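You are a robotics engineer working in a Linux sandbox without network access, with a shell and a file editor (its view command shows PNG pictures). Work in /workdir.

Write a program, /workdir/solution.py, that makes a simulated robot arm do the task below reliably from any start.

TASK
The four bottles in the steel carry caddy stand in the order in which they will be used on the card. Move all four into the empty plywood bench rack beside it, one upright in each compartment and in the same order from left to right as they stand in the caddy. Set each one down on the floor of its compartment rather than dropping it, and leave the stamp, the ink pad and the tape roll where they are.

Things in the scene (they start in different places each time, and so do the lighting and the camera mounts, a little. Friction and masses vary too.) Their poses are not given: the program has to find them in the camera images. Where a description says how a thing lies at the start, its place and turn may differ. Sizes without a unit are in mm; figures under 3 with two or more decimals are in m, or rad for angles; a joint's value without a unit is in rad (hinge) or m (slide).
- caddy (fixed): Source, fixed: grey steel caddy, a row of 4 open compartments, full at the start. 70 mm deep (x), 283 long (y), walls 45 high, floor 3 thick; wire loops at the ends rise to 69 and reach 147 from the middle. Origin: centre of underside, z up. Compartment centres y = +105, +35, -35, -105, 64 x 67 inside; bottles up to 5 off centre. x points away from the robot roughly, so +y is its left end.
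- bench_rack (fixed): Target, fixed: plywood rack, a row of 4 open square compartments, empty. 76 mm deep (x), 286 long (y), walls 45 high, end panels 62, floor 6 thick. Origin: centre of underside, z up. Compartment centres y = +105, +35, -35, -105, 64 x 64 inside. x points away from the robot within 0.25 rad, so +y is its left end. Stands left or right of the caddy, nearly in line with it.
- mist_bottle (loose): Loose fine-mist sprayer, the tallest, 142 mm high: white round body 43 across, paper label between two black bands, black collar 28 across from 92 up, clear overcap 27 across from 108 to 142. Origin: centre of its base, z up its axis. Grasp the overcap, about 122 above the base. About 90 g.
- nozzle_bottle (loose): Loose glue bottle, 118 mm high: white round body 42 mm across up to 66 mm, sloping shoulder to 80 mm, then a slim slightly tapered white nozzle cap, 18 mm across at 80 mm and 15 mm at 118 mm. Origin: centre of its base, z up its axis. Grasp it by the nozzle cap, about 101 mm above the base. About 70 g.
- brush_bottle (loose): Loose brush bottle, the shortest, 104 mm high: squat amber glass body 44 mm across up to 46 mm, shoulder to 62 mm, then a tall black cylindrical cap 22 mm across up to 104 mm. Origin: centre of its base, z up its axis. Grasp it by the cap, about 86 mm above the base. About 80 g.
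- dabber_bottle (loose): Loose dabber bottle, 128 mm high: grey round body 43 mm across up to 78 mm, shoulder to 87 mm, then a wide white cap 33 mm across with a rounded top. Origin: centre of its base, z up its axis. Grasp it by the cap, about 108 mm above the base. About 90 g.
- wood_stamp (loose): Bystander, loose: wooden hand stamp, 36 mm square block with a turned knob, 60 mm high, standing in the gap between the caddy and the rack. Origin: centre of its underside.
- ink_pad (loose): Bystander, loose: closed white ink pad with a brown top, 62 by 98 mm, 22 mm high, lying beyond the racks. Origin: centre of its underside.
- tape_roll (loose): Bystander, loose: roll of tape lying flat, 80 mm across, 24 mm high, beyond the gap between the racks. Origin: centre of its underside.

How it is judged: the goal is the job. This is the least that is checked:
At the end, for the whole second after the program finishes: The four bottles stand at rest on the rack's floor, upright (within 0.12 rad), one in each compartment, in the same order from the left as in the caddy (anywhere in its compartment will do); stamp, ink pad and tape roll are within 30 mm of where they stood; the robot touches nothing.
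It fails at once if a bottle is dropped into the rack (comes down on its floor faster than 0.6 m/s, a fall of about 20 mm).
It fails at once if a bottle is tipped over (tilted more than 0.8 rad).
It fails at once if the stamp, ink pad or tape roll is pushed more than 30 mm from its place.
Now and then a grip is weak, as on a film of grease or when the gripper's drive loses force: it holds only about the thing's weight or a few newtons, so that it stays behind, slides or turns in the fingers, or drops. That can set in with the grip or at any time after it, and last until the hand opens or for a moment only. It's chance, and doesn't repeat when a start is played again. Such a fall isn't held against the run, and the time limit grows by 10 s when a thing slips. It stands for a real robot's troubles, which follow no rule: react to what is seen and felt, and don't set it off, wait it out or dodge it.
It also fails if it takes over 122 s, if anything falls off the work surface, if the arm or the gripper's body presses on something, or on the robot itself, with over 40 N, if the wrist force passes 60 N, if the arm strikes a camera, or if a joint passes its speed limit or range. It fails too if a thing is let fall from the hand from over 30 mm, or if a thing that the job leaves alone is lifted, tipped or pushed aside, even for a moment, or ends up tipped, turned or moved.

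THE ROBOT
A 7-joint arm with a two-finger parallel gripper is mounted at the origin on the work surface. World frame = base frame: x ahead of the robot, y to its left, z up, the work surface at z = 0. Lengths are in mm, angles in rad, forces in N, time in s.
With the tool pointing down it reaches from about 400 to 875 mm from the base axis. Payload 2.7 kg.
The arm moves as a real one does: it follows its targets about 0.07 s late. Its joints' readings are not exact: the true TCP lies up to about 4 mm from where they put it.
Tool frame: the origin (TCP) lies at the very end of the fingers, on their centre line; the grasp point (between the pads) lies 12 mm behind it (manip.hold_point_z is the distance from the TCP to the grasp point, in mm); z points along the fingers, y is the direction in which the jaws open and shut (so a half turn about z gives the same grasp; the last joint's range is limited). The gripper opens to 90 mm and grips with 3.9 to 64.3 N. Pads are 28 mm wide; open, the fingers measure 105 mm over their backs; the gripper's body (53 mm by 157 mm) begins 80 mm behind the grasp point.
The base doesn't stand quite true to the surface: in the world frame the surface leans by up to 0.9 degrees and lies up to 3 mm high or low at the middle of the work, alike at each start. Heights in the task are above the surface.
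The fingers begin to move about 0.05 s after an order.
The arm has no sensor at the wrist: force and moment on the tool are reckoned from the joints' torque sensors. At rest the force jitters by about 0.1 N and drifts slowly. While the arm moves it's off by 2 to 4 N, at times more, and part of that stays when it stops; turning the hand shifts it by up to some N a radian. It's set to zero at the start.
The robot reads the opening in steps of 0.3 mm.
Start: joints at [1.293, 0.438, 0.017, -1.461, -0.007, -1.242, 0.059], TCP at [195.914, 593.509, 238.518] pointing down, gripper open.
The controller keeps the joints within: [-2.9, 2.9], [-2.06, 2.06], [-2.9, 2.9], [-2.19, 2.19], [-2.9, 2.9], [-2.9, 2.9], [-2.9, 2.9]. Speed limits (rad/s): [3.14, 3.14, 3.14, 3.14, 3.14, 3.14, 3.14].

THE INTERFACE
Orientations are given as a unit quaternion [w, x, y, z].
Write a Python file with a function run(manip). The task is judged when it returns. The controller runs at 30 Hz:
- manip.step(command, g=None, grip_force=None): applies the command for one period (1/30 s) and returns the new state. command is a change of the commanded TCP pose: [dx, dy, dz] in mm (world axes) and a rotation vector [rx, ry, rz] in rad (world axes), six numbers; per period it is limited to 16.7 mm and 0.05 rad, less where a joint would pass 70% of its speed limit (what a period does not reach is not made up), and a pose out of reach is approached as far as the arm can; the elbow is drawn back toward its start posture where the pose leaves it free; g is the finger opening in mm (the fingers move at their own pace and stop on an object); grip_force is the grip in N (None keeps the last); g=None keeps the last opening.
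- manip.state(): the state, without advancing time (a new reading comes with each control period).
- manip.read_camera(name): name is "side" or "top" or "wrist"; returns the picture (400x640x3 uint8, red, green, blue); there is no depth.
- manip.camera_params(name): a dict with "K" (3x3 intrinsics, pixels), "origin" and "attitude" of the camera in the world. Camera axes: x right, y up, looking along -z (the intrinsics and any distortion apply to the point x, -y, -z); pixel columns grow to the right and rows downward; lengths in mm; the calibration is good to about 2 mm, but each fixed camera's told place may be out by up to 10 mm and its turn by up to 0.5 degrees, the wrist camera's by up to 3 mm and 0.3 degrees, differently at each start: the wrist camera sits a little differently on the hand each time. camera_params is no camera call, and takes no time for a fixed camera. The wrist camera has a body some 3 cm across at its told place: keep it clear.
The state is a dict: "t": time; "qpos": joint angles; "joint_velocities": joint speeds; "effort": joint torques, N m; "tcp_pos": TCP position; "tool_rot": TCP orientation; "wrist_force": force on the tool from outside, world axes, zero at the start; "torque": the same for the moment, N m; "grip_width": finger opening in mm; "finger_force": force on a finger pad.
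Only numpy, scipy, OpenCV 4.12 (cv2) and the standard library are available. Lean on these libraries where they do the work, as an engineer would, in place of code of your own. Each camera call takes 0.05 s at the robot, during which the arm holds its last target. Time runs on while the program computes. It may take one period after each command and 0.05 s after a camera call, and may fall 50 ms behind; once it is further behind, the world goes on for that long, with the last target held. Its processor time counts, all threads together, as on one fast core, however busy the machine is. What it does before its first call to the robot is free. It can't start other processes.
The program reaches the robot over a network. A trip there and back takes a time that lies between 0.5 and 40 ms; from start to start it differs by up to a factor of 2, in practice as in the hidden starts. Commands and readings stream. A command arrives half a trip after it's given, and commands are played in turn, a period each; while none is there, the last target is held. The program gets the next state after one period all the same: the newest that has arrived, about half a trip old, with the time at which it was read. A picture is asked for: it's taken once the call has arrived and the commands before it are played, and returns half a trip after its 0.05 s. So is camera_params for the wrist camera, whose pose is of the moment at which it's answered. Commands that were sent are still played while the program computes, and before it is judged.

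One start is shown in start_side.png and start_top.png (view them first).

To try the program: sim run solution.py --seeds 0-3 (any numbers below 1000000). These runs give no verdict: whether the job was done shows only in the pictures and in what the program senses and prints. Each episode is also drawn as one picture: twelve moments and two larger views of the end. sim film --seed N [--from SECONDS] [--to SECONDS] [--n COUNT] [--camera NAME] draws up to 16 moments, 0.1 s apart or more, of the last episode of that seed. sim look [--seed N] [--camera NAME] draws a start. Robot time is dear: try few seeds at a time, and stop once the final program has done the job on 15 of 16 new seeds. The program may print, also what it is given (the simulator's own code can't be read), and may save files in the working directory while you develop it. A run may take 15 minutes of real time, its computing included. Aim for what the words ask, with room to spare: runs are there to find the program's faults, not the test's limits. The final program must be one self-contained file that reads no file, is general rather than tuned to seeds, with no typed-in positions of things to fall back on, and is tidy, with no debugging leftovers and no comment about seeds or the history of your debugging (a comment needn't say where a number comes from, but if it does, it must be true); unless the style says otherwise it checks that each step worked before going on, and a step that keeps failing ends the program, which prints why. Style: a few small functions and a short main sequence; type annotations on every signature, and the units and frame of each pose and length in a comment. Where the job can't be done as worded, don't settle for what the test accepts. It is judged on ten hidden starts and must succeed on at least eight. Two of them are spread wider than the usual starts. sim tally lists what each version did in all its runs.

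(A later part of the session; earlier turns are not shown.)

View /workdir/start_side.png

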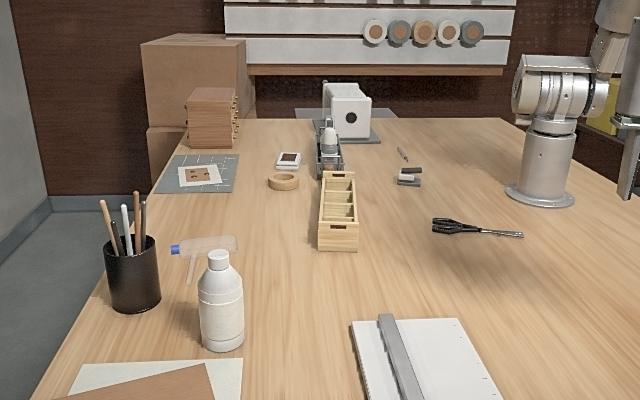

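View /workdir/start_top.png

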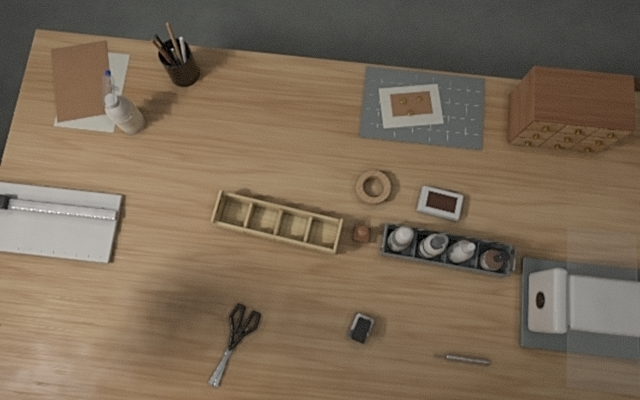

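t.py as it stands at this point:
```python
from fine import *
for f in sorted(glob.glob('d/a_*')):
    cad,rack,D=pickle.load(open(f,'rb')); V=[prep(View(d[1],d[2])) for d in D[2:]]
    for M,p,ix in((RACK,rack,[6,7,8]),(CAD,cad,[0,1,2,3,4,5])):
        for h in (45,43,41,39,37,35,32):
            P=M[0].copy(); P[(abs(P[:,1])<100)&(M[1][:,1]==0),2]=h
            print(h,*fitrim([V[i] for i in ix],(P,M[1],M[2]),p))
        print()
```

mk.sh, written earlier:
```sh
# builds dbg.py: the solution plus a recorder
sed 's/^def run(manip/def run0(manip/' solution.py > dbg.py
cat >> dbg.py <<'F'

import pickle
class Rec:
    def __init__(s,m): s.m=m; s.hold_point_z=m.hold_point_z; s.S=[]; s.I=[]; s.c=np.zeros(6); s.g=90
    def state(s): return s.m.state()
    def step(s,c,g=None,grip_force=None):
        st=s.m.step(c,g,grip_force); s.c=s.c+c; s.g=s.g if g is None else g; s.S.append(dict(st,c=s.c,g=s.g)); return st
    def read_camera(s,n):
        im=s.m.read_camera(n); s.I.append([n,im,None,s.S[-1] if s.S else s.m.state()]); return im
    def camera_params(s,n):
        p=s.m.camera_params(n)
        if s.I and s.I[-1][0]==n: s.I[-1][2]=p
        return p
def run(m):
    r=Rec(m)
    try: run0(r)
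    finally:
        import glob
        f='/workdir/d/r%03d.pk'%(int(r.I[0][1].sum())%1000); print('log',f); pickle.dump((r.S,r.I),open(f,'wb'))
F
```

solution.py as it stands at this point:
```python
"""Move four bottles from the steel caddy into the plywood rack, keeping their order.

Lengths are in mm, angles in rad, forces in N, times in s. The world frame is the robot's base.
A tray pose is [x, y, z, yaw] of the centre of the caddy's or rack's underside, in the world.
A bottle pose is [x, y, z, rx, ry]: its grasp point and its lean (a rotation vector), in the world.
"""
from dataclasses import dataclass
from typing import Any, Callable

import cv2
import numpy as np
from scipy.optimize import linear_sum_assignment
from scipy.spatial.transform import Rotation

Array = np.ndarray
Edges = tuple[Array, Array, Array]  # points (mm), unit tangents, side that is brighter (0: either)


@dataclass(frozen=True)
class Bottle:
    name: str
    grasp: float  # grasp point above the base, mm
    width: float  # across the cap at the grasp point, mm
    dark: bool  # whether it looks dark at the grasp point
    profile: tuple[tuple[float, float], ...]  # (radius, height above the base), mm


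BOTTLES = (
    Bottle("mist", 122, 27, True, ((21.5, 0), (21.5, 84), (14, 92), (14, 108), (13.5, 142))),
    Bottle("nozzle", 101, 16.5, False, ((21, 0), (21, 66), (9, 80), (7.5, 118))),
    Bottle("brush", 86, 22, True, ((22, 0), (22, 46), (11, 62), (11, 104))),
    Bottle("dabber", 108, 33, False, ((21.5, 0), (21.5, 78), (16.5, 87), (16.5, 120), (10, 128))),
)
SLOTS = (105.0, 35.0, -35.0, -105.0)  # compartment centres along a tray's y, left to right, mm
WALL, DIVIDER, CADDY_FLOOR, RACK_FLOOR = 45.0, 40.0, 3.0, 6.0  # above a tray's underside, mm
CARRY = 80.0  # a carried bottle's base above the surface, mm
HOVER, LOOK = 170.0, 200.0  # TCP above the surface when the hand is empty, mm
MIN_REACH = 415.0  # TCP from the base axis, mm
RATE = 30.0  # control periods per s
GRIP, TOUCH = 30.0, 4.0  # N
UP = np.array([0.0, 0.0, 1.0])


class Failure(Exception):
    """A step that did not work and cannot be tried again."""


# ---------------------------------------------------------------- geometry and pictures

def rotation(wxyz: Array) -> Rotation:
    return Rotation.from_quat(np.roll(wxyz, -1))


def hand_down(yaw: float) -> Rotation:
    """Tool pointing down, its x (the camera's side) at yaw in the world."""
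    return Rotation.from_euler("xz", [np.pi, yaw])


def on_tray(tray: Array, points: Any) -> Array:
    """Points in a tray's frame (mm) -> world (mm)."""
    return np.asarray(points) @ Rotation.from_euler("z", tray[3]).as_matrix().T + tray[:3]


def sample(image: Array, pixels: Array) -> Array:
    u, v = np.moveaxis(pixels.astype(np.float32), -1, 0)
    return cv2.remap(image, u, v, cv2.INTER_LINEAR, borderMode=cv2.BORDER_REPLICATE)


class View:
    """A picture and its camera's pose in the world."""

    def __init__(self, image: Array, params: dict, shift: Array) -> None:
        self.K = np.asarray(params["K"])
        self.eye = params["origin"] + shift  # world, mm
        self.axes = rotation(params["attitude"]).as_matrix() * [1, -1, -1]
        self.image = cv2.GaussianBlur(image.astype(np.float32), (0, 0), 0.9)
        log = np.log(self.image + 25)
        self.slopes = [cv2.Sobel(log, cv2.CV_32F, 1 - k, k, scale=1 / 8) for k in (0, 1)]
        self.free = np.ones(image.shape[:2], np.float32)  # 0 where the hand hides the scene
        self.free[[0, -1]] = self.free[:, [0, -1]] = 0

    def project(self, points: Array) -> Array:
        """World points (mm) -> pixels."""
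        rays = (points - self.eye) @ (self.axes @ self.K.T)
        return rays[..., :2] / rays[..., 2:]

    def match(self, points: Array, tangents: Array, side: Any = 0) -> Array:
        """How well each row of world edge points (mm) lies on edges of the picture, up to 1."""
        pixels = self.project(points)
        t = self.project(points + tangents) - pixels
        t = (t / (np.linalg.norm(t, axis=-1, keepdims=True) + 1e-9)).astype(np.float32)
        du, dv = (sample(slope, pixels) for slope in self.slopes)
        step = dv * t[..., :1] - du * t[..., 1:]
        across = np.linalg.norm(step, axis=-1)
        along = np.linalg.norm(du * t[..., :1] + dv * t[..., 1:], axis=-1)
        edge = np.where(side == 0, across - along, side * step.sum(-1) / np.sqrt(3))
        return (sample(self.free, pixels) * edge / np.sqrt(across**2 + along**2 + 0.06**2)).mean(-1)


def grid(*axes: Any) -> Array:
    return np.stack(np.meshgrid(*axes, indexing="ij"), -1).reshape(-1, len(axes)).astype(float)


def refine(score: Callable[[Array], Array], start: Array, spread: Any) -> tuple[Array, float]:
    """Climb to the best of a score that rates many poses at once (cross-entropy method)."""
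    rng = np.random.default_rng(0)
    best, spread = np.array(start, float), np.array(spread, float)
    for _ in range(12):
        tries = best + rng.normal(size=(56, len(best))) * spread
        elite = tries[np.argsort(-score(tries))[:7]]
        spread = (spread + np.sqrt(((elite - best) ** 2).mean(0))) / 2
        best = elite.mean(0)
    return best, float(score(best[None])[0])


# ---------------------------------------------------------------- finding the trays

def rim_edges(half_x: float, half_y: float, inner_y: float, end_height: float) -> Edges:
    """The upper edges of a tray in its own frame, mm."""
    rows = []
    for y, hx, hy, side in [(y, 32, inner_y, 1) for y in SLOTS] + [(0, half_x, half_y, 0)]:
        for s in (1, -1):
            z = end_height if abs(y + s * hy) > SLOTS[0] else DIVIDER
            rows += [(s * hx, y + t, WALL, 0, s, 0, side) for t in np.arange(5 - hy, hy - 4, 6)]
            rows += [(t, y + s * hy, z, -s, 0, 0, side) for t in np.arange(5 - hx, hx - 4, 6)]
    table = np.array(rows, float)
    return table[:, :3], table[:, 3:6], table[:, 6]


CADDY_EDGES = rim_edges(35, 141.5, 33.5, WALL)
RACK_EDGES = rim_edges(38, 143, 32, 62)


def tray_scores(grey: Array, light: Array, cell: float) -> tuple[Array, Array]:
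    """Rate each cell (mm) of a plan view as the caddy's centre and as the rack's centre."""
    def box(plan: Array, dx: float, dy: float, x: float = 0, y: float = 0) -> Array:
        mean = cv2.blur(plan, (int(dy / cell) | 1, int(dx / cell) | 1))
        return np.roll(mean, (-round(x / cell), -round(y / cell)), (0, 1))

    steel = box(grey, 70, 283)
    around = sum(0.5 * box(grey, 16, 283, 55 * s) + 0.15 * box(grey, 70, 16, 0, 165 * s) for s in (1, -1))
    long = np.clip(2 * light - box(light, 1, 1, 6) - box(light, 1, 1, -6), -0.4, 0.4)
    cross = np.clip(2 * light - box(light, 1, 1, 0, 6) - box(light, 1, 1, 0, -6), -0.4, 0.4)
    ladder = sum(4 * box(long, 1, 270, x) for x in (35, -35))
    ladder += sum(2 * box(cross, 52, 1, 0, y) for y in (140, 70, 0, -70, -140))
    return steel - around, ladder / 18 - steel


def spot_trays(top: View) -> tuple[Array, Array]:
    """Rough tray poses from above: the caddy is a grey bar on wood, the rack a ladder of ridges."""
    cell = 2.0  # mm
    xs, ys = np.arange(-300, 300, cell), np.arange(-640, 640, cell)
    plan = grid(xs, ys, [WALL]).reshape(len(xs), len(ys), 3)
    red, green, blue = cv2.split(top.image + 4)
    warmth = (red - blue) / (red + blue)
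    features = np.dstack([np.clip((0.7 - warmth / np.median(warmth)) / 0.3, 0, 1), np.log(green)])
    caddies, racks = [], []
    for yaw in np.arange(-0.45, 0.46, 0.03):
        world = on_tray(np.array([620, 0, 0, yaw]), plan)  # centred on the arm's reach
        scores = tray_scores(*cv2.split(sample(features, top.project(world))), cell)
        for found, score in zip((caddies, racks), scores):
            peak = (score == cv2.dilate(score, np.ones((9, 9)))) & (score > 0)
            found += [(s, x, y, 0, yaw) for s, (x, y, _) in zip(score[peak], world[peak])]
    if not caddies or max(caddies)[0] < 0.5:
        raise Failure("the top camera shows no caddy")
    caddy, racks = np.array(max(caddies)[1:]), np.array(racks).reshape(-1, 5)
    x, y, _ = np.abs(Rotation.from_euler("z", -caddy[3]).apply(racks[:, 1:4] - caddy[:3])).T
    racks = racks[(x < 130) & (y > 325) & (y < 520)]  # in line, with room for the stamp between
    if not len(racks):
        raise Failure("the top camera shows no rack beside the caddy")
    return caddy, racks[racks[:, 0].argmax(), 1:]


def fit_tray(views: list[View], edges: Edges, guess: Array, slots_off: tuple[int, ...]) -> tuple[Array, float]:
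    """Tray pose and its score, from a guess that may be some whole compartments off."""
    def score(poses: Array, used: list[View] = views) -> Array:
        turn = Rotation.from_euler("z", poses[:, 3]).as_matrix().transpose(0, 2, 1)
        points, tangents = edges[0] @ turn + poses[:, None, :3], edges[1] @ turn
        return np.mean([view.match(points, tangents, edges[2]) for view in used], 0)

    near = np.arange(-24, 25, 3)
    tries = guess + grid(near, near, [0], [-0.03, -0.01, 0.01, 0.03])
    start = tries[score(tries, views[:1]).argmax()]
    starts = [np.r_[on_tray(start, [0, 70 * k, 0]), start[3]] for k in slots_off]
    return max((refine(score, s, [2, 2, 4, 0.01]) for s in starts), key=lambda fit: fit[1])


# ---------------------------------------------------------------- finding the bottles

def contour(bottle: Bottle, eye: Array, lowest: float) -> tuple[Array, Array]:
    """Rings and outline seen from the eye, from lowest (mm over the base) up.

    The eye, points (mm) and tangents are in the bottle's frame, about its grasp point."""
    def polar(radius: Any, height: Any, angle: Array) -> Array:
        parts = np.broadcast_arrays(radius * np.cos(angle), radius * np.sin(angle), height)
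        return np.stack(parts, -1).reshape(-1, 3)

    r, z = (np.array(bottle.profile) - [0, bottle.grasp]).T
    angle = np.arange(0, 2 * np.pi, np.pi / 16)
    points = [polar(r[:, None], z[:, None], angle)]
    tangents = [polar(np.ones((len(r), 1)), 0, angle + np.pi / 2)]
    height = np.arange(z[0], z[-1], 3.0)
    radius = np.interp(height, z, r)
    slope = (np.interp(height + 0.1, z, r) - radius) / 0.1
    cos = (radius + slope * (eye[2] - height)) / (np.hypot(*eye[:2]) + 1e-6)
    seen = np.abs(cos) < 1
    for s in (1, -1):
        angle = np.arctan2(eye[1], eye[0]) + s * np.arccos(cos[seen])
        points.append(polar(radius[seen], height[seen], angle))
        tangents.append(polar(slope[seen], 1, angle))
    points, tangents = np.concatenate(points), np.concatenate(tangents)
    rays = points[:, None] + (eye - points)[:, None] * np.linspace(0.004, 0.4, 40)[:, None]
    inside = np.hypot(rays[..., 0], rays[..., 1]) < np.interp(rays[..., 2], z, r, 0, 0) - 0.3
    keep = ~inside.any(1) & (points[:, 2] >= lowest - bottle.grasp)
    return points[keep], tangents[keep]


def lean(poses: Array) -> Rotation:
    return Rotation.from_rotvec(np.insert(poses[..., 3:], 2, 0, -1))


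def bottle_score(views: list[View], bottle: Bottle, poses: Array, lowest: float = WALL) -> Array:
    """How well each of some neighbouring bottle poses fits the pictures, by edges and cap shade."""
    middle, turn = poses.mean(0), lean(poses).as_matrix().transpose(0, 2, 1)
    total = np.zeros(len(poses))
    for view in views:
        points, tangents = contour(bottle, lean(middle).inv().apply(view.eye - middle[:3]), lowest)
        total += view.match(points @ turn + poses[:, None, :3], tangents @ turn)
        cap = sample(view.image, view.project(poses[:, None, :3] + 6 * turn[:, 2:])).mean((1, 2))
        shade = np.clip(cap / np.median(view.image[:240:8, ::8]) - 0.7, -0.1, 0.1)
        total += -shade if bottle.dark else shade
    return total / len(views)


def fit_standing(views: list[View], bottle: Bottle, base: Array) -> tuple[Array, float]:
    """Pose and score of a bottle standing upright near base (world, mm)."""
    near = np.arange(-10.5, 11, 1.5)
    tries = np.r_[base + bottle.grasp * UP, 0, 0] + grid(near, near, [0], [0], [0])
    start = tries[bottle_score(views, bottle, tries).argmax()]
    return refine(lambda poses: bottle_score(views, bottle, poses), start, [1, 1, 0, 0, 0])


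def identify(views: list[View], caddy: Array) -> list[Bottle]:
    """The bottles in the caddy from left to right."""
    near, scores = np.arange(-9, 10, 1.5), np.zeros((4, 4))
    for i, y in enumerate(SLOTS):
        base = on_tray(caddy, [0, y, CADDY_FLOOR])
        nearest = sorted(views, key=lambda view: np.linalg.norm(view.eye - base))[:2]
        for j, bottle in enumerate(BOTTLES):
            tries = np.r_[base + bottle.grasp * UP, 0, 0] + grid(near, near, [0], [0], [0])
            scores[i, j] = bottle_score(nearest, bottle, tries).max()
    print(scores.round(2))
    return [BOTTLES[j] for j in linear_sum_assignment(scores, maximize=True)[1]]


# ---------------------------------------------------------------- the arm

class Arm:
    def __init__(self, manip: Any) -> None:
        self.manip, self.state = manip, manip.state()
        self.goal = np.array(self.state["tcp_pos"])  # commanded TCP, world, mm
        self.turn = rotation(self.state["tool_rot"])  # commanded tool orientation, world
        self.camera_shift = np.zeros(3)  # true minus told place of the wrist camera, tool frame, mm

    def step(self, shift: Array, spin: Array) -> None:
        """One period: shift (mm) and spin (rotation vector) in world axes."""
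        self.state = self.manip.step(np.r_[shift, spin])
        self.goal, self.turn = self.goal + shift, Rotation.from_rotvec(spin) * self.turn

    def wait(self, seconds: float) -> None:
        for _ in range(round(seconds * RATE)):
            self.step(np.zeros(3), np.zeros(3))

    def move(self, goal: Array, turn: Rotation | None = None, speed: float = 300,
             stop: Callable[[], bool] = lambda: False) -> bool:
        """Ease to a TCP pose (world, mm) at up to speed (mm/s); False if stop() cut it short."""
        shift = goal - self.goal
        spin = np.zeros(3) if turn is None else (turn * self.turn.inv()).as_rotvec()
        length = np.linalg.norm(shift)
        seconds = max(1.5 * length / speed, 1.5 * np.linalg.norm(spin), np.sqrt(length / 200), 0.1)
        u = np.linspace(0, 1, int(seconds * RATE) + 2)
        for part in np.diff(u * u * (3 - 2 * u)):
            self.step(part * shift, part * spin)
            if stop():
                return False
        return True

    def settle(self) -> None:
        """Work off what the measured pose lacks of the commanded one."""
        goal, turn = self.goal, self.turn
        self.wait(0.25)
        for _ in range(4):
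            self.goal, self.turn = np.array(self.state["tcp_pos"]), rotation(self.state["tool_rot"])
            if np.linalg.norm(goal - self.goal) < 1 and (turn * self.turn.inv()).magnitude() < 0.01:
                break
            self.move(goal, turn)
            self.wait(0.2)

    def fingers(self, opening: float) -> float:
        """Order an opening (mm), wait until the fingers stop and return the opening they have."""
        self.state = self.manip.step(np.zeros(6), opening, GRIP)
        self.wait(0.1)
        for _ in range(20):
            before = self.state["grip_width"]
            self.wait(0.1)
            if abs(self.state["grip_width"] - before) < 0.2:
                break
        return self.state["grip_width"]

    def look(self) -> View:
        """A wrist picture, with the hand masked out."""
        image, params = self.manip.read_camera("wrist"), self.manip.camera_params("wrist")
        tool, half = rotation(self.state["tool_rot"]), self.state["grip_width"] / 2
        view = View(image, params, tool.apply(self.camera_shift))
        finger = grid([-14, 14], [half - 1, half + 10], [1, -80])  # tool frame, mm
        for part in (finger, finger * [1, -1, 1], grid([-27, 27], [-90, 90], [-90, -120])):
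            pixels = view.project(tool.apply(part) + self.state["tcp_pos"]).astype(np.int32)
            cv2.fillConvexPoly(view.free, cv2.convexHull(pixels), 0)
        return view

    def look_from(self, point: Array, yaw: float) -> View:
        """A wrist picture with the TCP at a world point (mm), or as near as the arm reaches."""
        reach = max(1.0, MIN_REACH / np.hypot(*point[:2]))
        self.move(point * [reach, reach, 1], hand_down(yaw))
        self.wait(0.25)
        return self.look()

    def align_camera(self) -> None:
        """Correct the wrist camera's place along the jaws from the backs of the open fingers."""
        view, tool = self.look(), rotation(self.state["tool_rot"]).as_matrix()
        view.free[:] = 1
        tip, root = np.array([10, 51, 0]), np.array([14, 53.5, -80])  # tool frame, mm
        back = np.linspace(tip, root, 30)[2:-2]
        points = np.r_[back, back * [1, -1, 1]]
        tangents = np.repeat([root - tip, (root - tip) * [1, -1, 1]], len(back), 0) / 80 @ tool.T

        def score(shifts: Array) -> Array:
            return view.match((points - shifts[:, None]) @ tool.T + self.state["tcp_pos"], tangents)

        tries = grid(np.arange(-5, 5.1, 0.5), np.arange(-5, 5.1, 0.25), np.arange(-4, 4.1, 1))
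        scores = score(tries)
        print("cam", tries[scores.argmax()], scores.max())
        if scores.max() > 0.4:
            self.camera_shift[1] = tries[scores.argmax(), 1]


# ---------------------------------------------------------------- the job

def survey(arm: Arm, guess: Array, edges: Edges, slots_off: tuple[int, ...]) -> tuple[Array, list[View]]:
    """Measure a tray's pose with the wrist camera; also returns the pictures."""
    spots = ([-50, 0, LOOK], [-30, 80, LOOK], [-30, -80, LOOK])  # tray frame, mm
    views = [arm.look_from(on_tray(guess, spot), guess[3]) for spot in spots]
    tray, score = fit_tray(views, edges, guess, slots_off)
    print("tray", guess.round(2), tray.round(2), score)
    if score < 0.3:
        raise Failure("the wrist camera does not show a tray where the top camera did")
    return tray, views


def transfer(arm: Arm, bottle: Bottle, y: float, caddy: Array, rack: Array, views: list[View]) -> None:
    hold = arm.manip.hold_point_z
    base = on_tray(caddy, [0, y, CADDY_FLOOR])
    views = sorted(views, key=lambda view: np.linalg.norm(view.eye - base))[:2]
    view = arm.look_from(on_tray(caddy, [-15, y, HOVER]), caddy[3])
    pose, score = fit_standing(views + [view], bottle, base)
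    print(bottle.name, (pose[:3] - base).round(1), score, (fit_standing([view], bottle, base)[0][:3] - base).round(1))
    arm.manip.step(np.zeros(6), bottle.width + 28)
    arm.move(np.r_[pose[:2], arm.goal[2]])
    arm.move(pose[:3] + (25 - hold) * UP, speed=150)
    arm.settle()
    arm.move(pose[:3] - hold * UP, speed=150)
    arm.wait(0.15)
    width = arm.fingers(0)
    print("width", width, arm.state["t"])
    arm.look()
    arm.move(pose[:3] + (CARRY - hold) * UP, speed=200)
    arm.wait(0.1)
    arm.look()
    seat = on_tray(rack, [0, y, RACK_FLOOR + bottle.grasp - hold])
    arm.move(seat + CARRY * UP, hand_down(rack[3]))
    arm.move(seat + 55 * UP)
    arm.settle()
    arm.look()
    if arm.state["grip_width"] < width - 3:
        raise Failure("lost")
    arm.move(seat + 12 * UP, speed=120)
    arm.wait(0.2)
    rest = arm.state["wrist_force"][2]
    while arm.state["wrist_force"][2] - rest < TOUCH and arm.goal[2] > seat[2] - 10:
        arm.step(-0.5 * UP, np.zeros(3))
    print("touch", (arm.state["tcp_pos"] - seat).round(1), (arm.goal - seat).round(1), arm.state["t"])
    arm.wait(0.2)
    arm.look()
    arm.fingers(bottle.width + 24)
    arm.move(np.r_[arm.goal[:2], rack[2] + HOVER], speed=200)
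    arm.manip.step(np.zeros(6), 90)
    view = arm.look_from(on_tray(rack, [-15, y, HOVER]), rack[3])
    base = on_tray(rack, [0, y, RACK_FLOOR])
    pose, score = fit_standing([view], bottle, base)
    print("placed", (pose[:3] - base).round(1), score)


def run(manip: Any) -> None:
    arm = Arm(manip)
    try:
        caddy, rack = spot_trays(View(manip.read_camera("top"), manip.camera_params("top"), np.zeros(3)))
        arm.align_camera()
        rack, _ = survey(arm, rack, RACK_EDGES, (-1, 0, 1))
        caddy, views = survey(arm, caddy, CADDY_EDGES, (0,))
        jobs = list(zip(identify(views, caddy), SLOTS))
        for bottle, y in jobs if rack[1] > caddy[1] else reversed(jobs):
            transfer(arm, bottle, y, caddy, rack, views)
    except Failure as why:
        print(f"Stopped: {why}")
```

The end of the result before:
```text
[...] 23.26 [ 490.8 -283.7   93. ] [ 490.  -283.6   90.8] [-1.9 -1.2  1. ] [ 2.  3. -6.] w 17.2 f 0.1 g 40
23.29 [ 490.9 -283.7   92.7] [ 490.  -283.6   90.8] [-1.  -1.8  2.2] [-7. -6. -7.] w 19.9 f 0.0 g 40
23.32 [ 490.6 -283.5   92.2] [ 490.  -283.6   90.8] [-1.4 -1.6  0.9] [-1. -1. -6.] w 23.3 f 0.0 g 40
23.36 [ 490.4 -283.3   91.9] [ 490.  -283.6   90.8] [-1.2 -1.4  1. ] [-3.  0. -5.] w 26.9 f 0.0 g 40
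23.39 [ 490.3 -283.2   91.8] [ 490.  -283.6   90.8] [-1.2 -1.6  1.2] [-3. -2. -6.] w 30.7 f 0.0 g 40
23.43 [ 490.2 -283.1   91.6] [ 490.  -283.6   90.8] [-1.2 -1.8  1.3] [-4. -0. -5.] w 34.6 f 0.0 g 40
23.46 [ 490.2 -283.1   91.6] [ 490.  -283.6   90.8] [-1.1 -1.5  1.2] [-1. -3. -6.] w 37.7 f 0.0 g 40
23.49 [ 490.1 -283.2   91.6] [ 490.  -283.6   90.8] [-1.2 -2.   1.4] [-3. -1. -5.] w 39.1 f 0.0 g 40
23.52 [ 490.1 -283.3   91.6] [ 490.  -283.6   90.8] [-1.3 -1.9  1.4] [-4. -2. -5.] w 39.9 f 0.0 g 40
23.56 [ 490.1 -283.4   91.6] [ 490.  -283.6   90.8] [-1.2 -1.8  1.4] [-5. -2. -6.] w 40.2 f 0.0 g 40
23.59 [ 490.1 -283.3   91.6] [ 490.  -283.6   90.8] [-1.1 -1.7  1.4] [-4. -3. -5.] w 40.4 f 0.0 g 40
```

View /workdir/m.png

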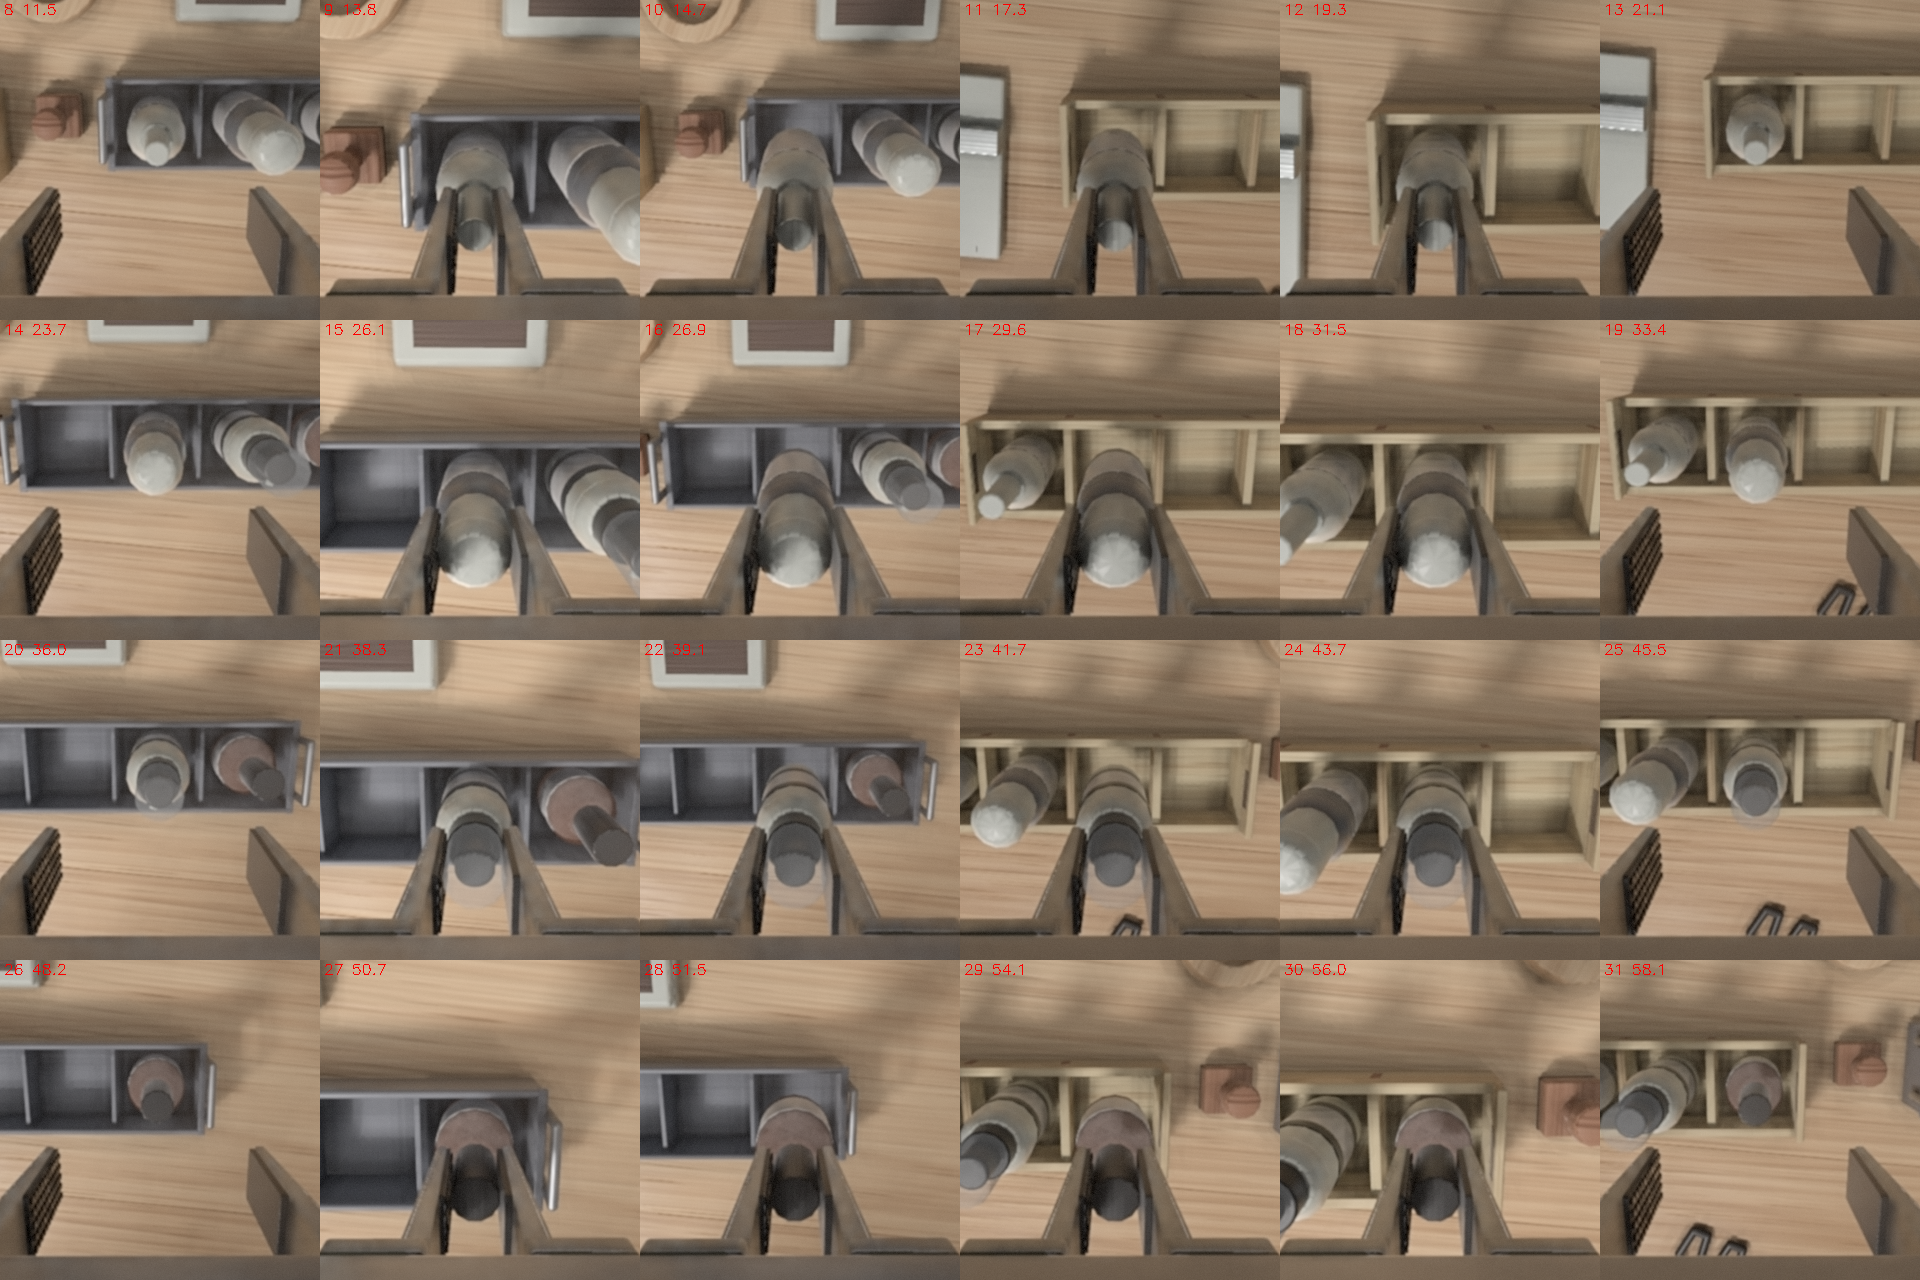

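```bash
cd /workdir; cat > t.py <<'E'
from solution import *
import pickle
out=[]
for f,ks,dy in(('914',[(9,1),(15,3),(21,0),(27,2)],.5),('246',[(9,1),(27,3),(15,0),(21,2)],-1.75)):
  S,I=pickle.load(open(f'd/r{f}.pk','rb')); row=[]
  for k,j in ks:
    b=BOTTLES[j]; s=I[k][3]; R=rotation(s['tool_rot']); g=s['tcp_pos']+11.5*UP
    for kk in ([k] if j else [k,k+1,6]):
        v=View(I[kk][1],I[kk][2],R.apply([0,dy,0])); g=I[k if kk==6 else kk][3]['tcp_pos']+11.5*UP
        c=v.project(g-30*UP).astype(int); im=cv2.resize(I[kk][1][...,::-1],None,fx=4,fy=4,interpolation=cv2.INTER_CUBIC)
        for u in v.project(contour(b,v.eye-g,0)[0]+g): cv2.circle(im,tuple(((u+.5)*4).astype(int)),1,(0,0,255),-1)
        if j==0:
          for z in range(0,143,10):
            d=(v.eye-g)*[1,1,0]; d/=np.linalg.norm(d); u=v.project(g+(z-122)*UP+d*(21.5 if z<90 else 14 if z<110 else -8)); cv2.circle(im,tuple(((u+.5)*4).astype(int)),2,(0,255,0),-1)
        row.append(cv2.getRectSubPix(im,(320 if kk!=6 else 480,600),(float(c[0]*4),float(c[1]*4+(40 if kk!=6 else 0)))))
  out.append(np.hstack(row))
cv2.imwrite('m.png',np.vstack(out))
E
python3 t.py
```

View /workdir/m.png

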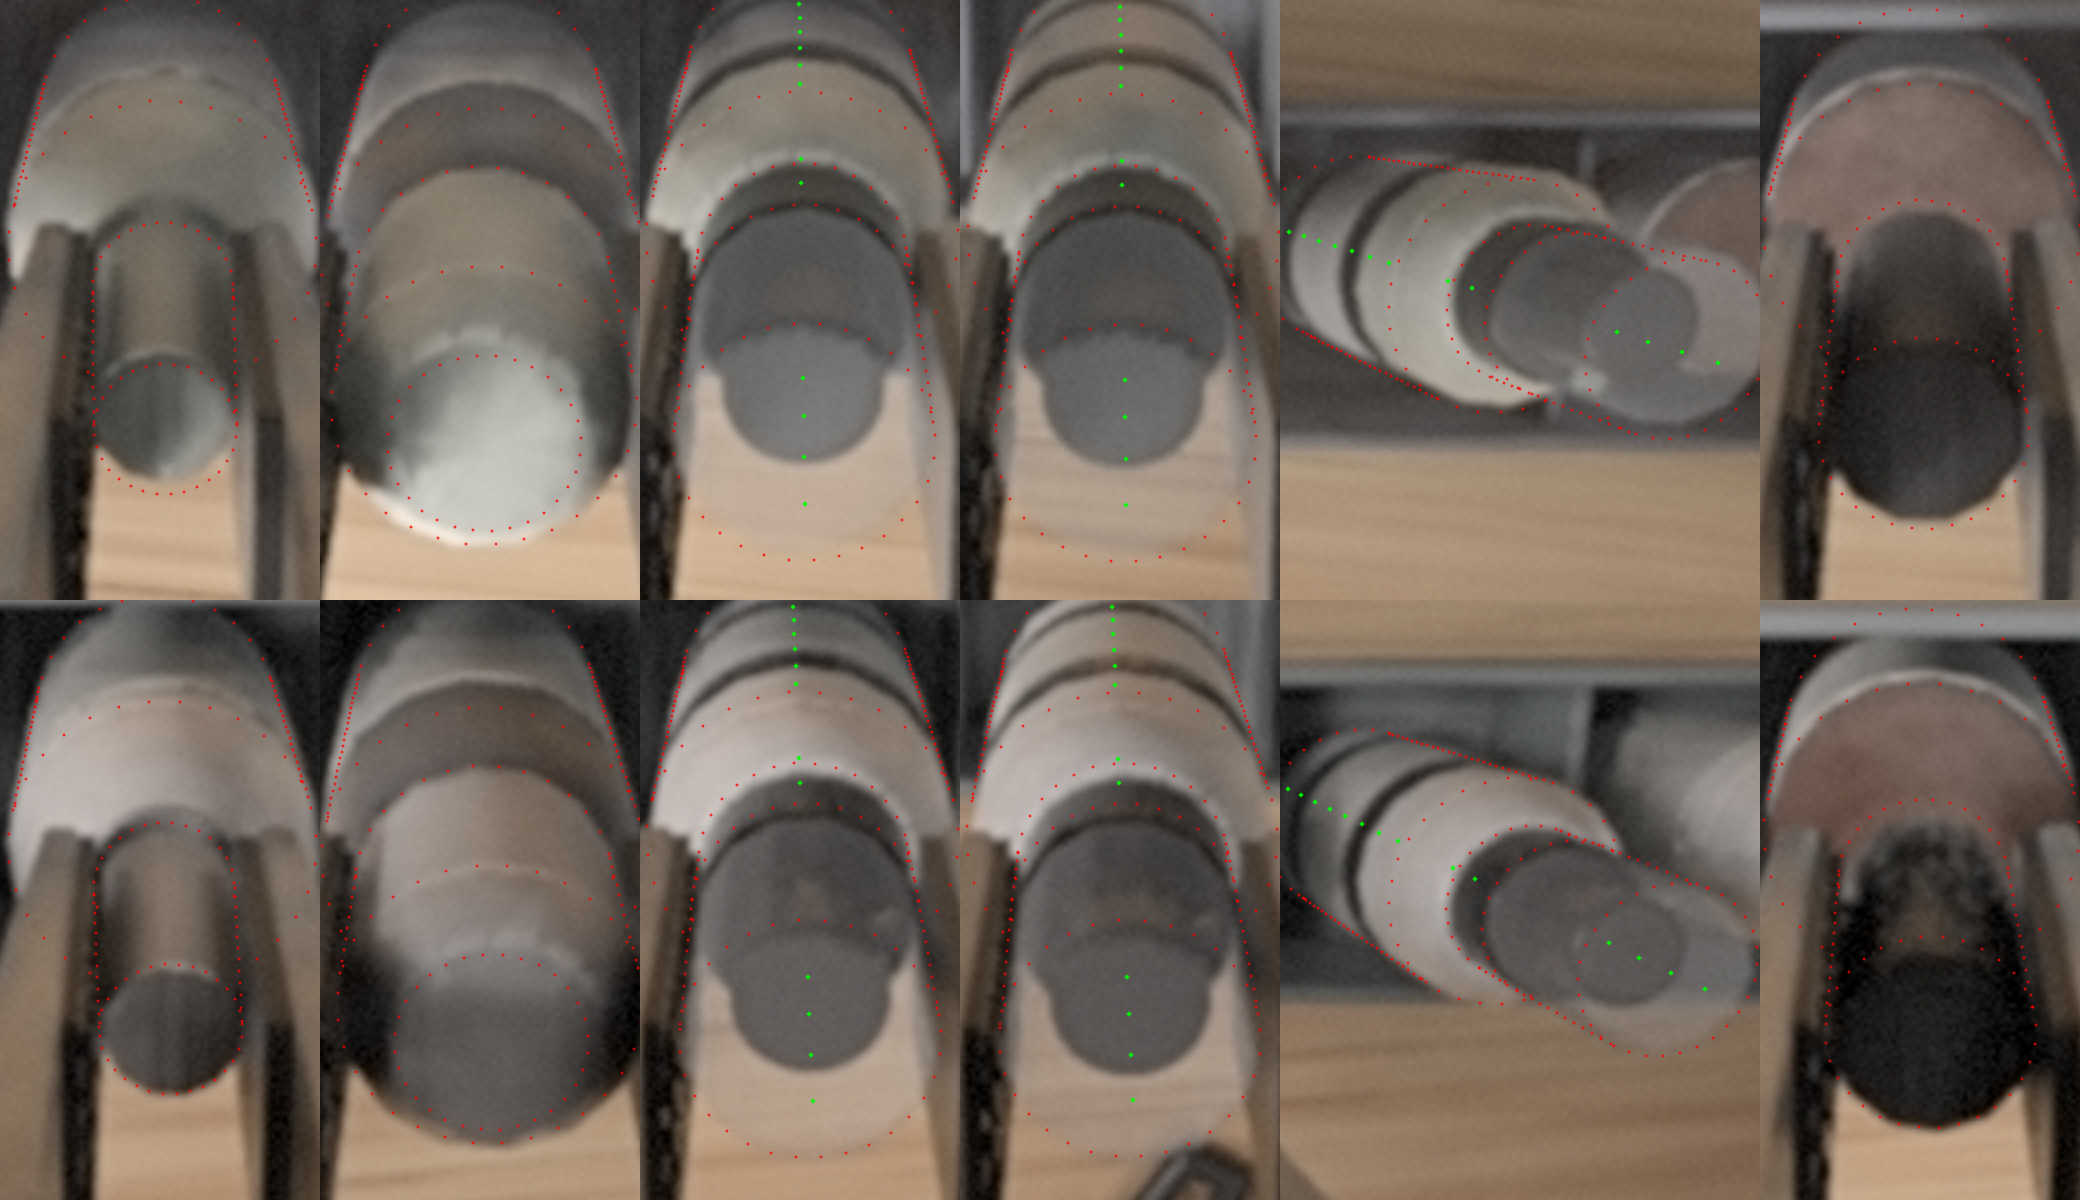

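```bash
cd /workdir; python3 - <<'E'
s=open('solution.py').read()
s=s.replace("((21.5, 0), (21.5, 84), (14, 92), (14, 108), (13.5, 142))","((21.5, 0), (21.5, 56), (21.5, 62), (21.5, 80), (14, 92), (14, 110),\n                                   (8.5, 111), (8.5, 131))")
s=s.replace("((21.5, 0), (21.5, 78), (16.5, 87), (16.5, 120), (10, 128))","((21.5, 0), (21.5, 64), (21.5, 78), (16.5, 87), (16.5, 120),\n                                      (11, 128))")
s=s.replace("+ 6 * turn[:, 2:]","+ 3 * turn[:, 2:]")
s=s.replace('''    print(scores.round(2))\n''','''    print(scores.round(2).tolist())\n''')
s=s.replace("import cv2\nimport numpy as np\n","import cv2\nimport numpy as np\nnp.set_printoptions(suppress=True)\n")
open('solution.py','w').write(s)
E
sh mk.sh; sim run dbg.py --seeds 4-9 | grep -v -e '^    cam' -e drawn
```

```text
seed 4: ran (59.86 s, 2.06 s of it while the program computed)
  peaks (forces smoothed over 0.04 s; joint_speed as a share of its limit): {'wrist_N': 10.08, 'joint_speed': 0.21}
  printed:
    tray [540.09 260.87   0.    -0.15] [546.71 256.72  -1.79  -0.14] 0.7406698844228276
    tray [ 493.96 -109.7     0.     -0.12] [ 499.72 -117.21   -3.82   -0.09] 0.6220935046785324
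    [[0.45, 0.38, 0.33, 0.57], [0.38, 0.31, 0.6, 0.23], [0.24, 0.31, 0.14, 0.55], [0.2, 0.49, 0.12, 0.4]]
    mist [  5.2   0.7 122. ] 0.44161088975701485 [  4.9  -0.2 122. ]
    width 26.592000000000002 14.0417
    touch [-0.2  0.4 -1. ] [ 0.  0. -3.] 19.3167
    placed [  0.6  -0.2 122. ] 0.45590602145683934
    brush [ 1.9  0.4 86. ] 0.584440302413395 [ 1.5  0.1 86. ]
    width 21.052 26.3917
    touch [-0.1 -0.  -0.9] [ 0.  0. -3.] 31.65
    placed [ 0.8 -0.3 86. ] 0.6496737406374729
    dabber [ -1.9  -0.  108. ] 0.5294236056353604 [ -1.    0.8 108. ]
    width 32.409 38.8
    touch [-0.1  0.3 -0.3] [-0.  0. -2.] 44.0083
    placed [  1.1  -1.3 108. ] 0.567534016717146
    nozzle [  0.7  -2.5 101. ] 0.5378376640208947 [ -0.8  -2.3 101. ]
    width 16.066 51.0833
    touch [ 0.   0.2 -0.8] [-0.  -0.  -2.5] 56.3167
    placed [ -1.3  -2.1 101. ] 0.5521782546374857
    log /workdir/d/r676.pk
seed 5: ran (69.52 s, 1.91 s of it while the program computed)
  peaks (forces smoothed over 0.04 s; joint_speed as a share of its limit): {'wrist_N': 17.59, 'joint_speed': 0.22}
  printed:
    tray [ 470.72 -131.17    0.     -0.15] [ 474.5  -137.14   -1.03   -0.12] 0.8022557493907447
    tray [466.57 247.65   0.    -0.06] [468.31 240.65  -2.32  -0.04] 0.7033853058327092
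    [[0.24, 0.63, 0.19, 0.41], [0.34, 0.21, 0.63, 0.15], [0.5, 0.34, 0.39, 0.52], [0.3, 0.36, 0.2, 0.53]]
    dabber [  1.6  -1.4 108. ] 0.541799820148333 [ -1.6  -2.  108. ]
    width 32.409 15.825
    touch [-0.2  0.2 -3.4] [ 0.  0. -4.] 22.15
    placed [ -1.6  -0.9 108. ] 0.6465428683099286
    mist [ -2.5   1.3 122. ] 0.5298577711986007 [ -2.5   1.3 122. ]
    width 26.869 30.4333
    touch [ 0.4 -0.6 -4.8] [-0.  0. -8.] 36.3417
    placed [  2.4  -2.1 122. ] 0.5905019080439559
    brush [ 4.7 -2.3 86. ] 0.6354110765539117 [ 4.8 -2.3 86. ]
    width 21.052 44.7667
    touch [ 0.  -0.  -0.8] [-0. -0. -1.] 51.225
    placed [ 2.3 -3.8 86. ] 0.6091447207197469
    nozzle [  0.2   2.7 101. ] 0.5815666801529543 [ -0.1   2.5 101. ]
    width 16.343 59.725
    touch [-0.1 -0.1  2.8] [-0.   0.   2.5] 66.0083
    placed [  0.2  -2.1 101. ] 0.5538374616282006
    log /workdir/d/r841.pk
seed 6: ran (69.13 s, 1.89 s of it while the program computed)
  peaks (forces smoothed over 0.04 s; joint_speed as a share of its limit): {'wrist_N': 13.75, 'joint_speed': 0.22}
  printed:
    tray [ 545.43 -274.02    0.     -0.06] [ 546.66 -273.85    0.38   -0.05] 0.754063129909638
    tray [585.2  107.09   0.    -0.03] [588.94 105.87   3.61  -0.02] 0.6565214927731161
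    [[0.37, 0.23, 0.51, 0.21], [0.26, 0.54, 0.18, 0.45], [0.25, 0.34, 0.16, 0.63], [0.44, 0.35, 0.35, 0.5]]
    mist [  3.3  -0.2 122. ] 0.4648445360709436 [  1.4  -0.3 122. ]
    width 26.315 16.625
    touch [-0.2 -0.2  1.2] [ 0. -0. -1.] 21.7917
    placed [ -1.6  -0.4 122. ] 0.48685900496972456
    dabber [ -0.1   0.2 108. ] 0.6200140115123823 [  0.5  -0.4 108. ]
    width 32.409 30.1083
    touch [-0.7  0.3 -0.3] [-0. -0.  1.] 36.4833
    placed [  0.9   0.  108. ] 0.5892606409079821
    nozzle [  1.2  -4.1 101. ] 0.5540444445444869 [  1.4  -4.5 101. ]
    width 16.066 45.0333
    touch [-0.3  0.2 -4.2] [-0.   0.  -4.5] 51.8083
    placed [  3.1   0.6 101. ] 0.5744969674082366
    brush [-0.1 -3.6 86. ] 0.5047754313342026 [-0.2 -4.  86. ]
    width 21.052 60.3083
    touch [-0.  -0.6  1.3] [-0. -0. -1.] 65.4167
    placed [-0.4 -1.6 86. ] 0.499487578721559
    log /workdir/d/r138.pk
seed 7: ran (60.73 s, 1.93 s of it while the program computed)
  peaks (forces smoothed over 0.04 s; joint_speed as a share of its limit): {'wrist_N': 15.56, 'joint_speed': 0.23}
  printed:
    tray [462. 212.   0.  -0.] [461.11 209.89   1.07  -0.  ] 0.6843023879882967
    tray [ 449.13 -176.07    0.     -0.06] [ 445.11 -173.84   -0.21   -0.06] 0.6254214325583765
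    [[0.41, 0.38, 0.37, 0.46], [0.34, 0.38, 0.22, 0.68], [0.2, 0.65, 0.21, 0.39], [0.42, 0.23, 0.52, 0.23]]
    mist [ -0.9   0.4 122. ] 0.4363750425975295 [  0.1  -0.5 122. ]
    width 26.315 13.9833
    touch [ 0.2  0.4 -0.1] [-0. -0. -2.] 19.2333
    placed [  0.1  -0.2 122. ] 0.5547251177029391
    dabber [  2.   -0.8 108. ] 0.7348555154013682 [  2.1  -0.3 108. ]
    width 32.409 26.25
    touch [0.3 0.3 0. ] [ 0.  0. -2.] 31.5
    placed [  0.9  -1.3 108. ] 0.6490141428804843
    nozzle [  0.8  -0.6 101. ] 0.6573908541398589 [ -0.1  -1.1 101. ]
    width 15.789000000000001 38.5833
    touch [0.2 0.4 0.2] [ 0.   0.  -1.5] 43.8
    placed [  0.6  -0.3 101. ] 0.57825672373528
    brush [-1.5  1.4 86. ] 0.5276403862115404 [-2.9  0.8 86. ]
    width 21.052 51.2917
    touch [1.  0.3 2.4] [-0.   0.   0.5] 57.0417
    placed [-1.2  0.1 86. ] 0.5605240088509647
    log /workdir/d/r897.pk
seed 8: ran (44.43 s, 1.57 s of it while the program computed)
  peaks (forces smoothed over 0.04 s; joint_speed as a share of its limit): {'wrist_N': 12.68, 'joint_speed': 0.21}
  printed:
    tray [508.75 117.54   0.     0.06] [509.16 120.59   1.43   0.06] 0.7972288451246415
    tray [ 511.69 -264.97    0.      0.06] [ 511.01 -257.1    -1.61    0.08] 0.685013815600048
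    [[0.22, 0.62, 0.19, 0.38], [0.24, 0.3, 0.15, 0.62], [0.44, 0.4, 0.34, 0.62], [0.39, 0.26, 0.55, 0.22]]
    nozzle [ -2.3  -1.5 101. ] 0.6178747439306728 [ -2.   -2.3 101. ]
    width 15.789000000000001 14.825
    touch [ 0.2  0.4 -2. ] [-0. -0. -4.] 20.1833
    placed [  1.6  -0.9 101. ] 0.6246912254809156
    dabber [ -1.7  -1.4 108. ] 0.5996842908815546 [ -1.5  -1.7 108. ]
    width 32.409 27.1667
    touch [ 0.2  0.4 -1.1] [-0.  0. -3.] 32.4583
    placed [  0.2  -0.2 108. ] 0.5375977538503856
    mist [ -0.9   0.9 122. ] 0.46303173410613185 [ -1.1  -0.  122. ]
    width 26.869 39.6
    Stopped: lost
    log /workdir/d/r968.pk
seed 9: ran (70.68 s, 1.89 s of it while the program computed)
  peaks (forces smoothed over 0.04 s; joint_speed as a share of its limit): {'wrist_N': 11.62, 'joint_speed': 0.2}
  printed:
    tray [ 581.02 -177.95    0.      0.12] [ 571.13 -190.02    0.62    0.14] 0.8382756360307925
    tray [567.6  205.23   0.     0.06] [559.69 195.75   1.39   0.07] 0.6501181782967372
    [[0.19, 0.25, 0.28, 0.19], [0.44, 0.37, 0.3, 0.57], [0.19, 0.52, 0.16, 0.39], [0.23, 0.31, 0.12, 0.54]]
    dabber [  2.8  -2.  108. ] 0.5668018865159157 [  7.1  -1.5 108. ]
    width 32.409 16.4167
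    touch [-0.3 -0.1 -1. ] [ 0. -0. -3.] 21.7333
    placed [ -1.  -1. 108.] 0.575674826845219
    nozzle [ -3.9  -0.9 101. ] 0.5399132649942254 [ -3.3  -1.  101. ]
    width 15.789000000000001 30.1583
    touch [-0.4  0.2 -2.5] [ 0. -0. -2.] 36.7417
    placed [  1.5  -1.  101. ] 0.5119834880454623
    mist [  3.7   2.2 122. ] 0.4470519453750706 [  4.8   2.1 122. ]
    width 26.592000000000002 45.125
    touch [-0.4  0.2 -3.6] [-0. -0. -3.] 51.8083
    placed [  1.2  -1.2 122. ] 0.445396056023988
    brush [ 4.1  5.4 86. ] 0.4051610211092602 [ 4.2  5.5 86. ]
    width 21.052 60.2833
    touch [-0.3 -0.2 -3.5] [ 0. -0. -3.] 66.9667
    placed [ 1.4 -3.2 86. ] 0.5811738748986507
    log /workdir/d/r945.pk
6 run
```

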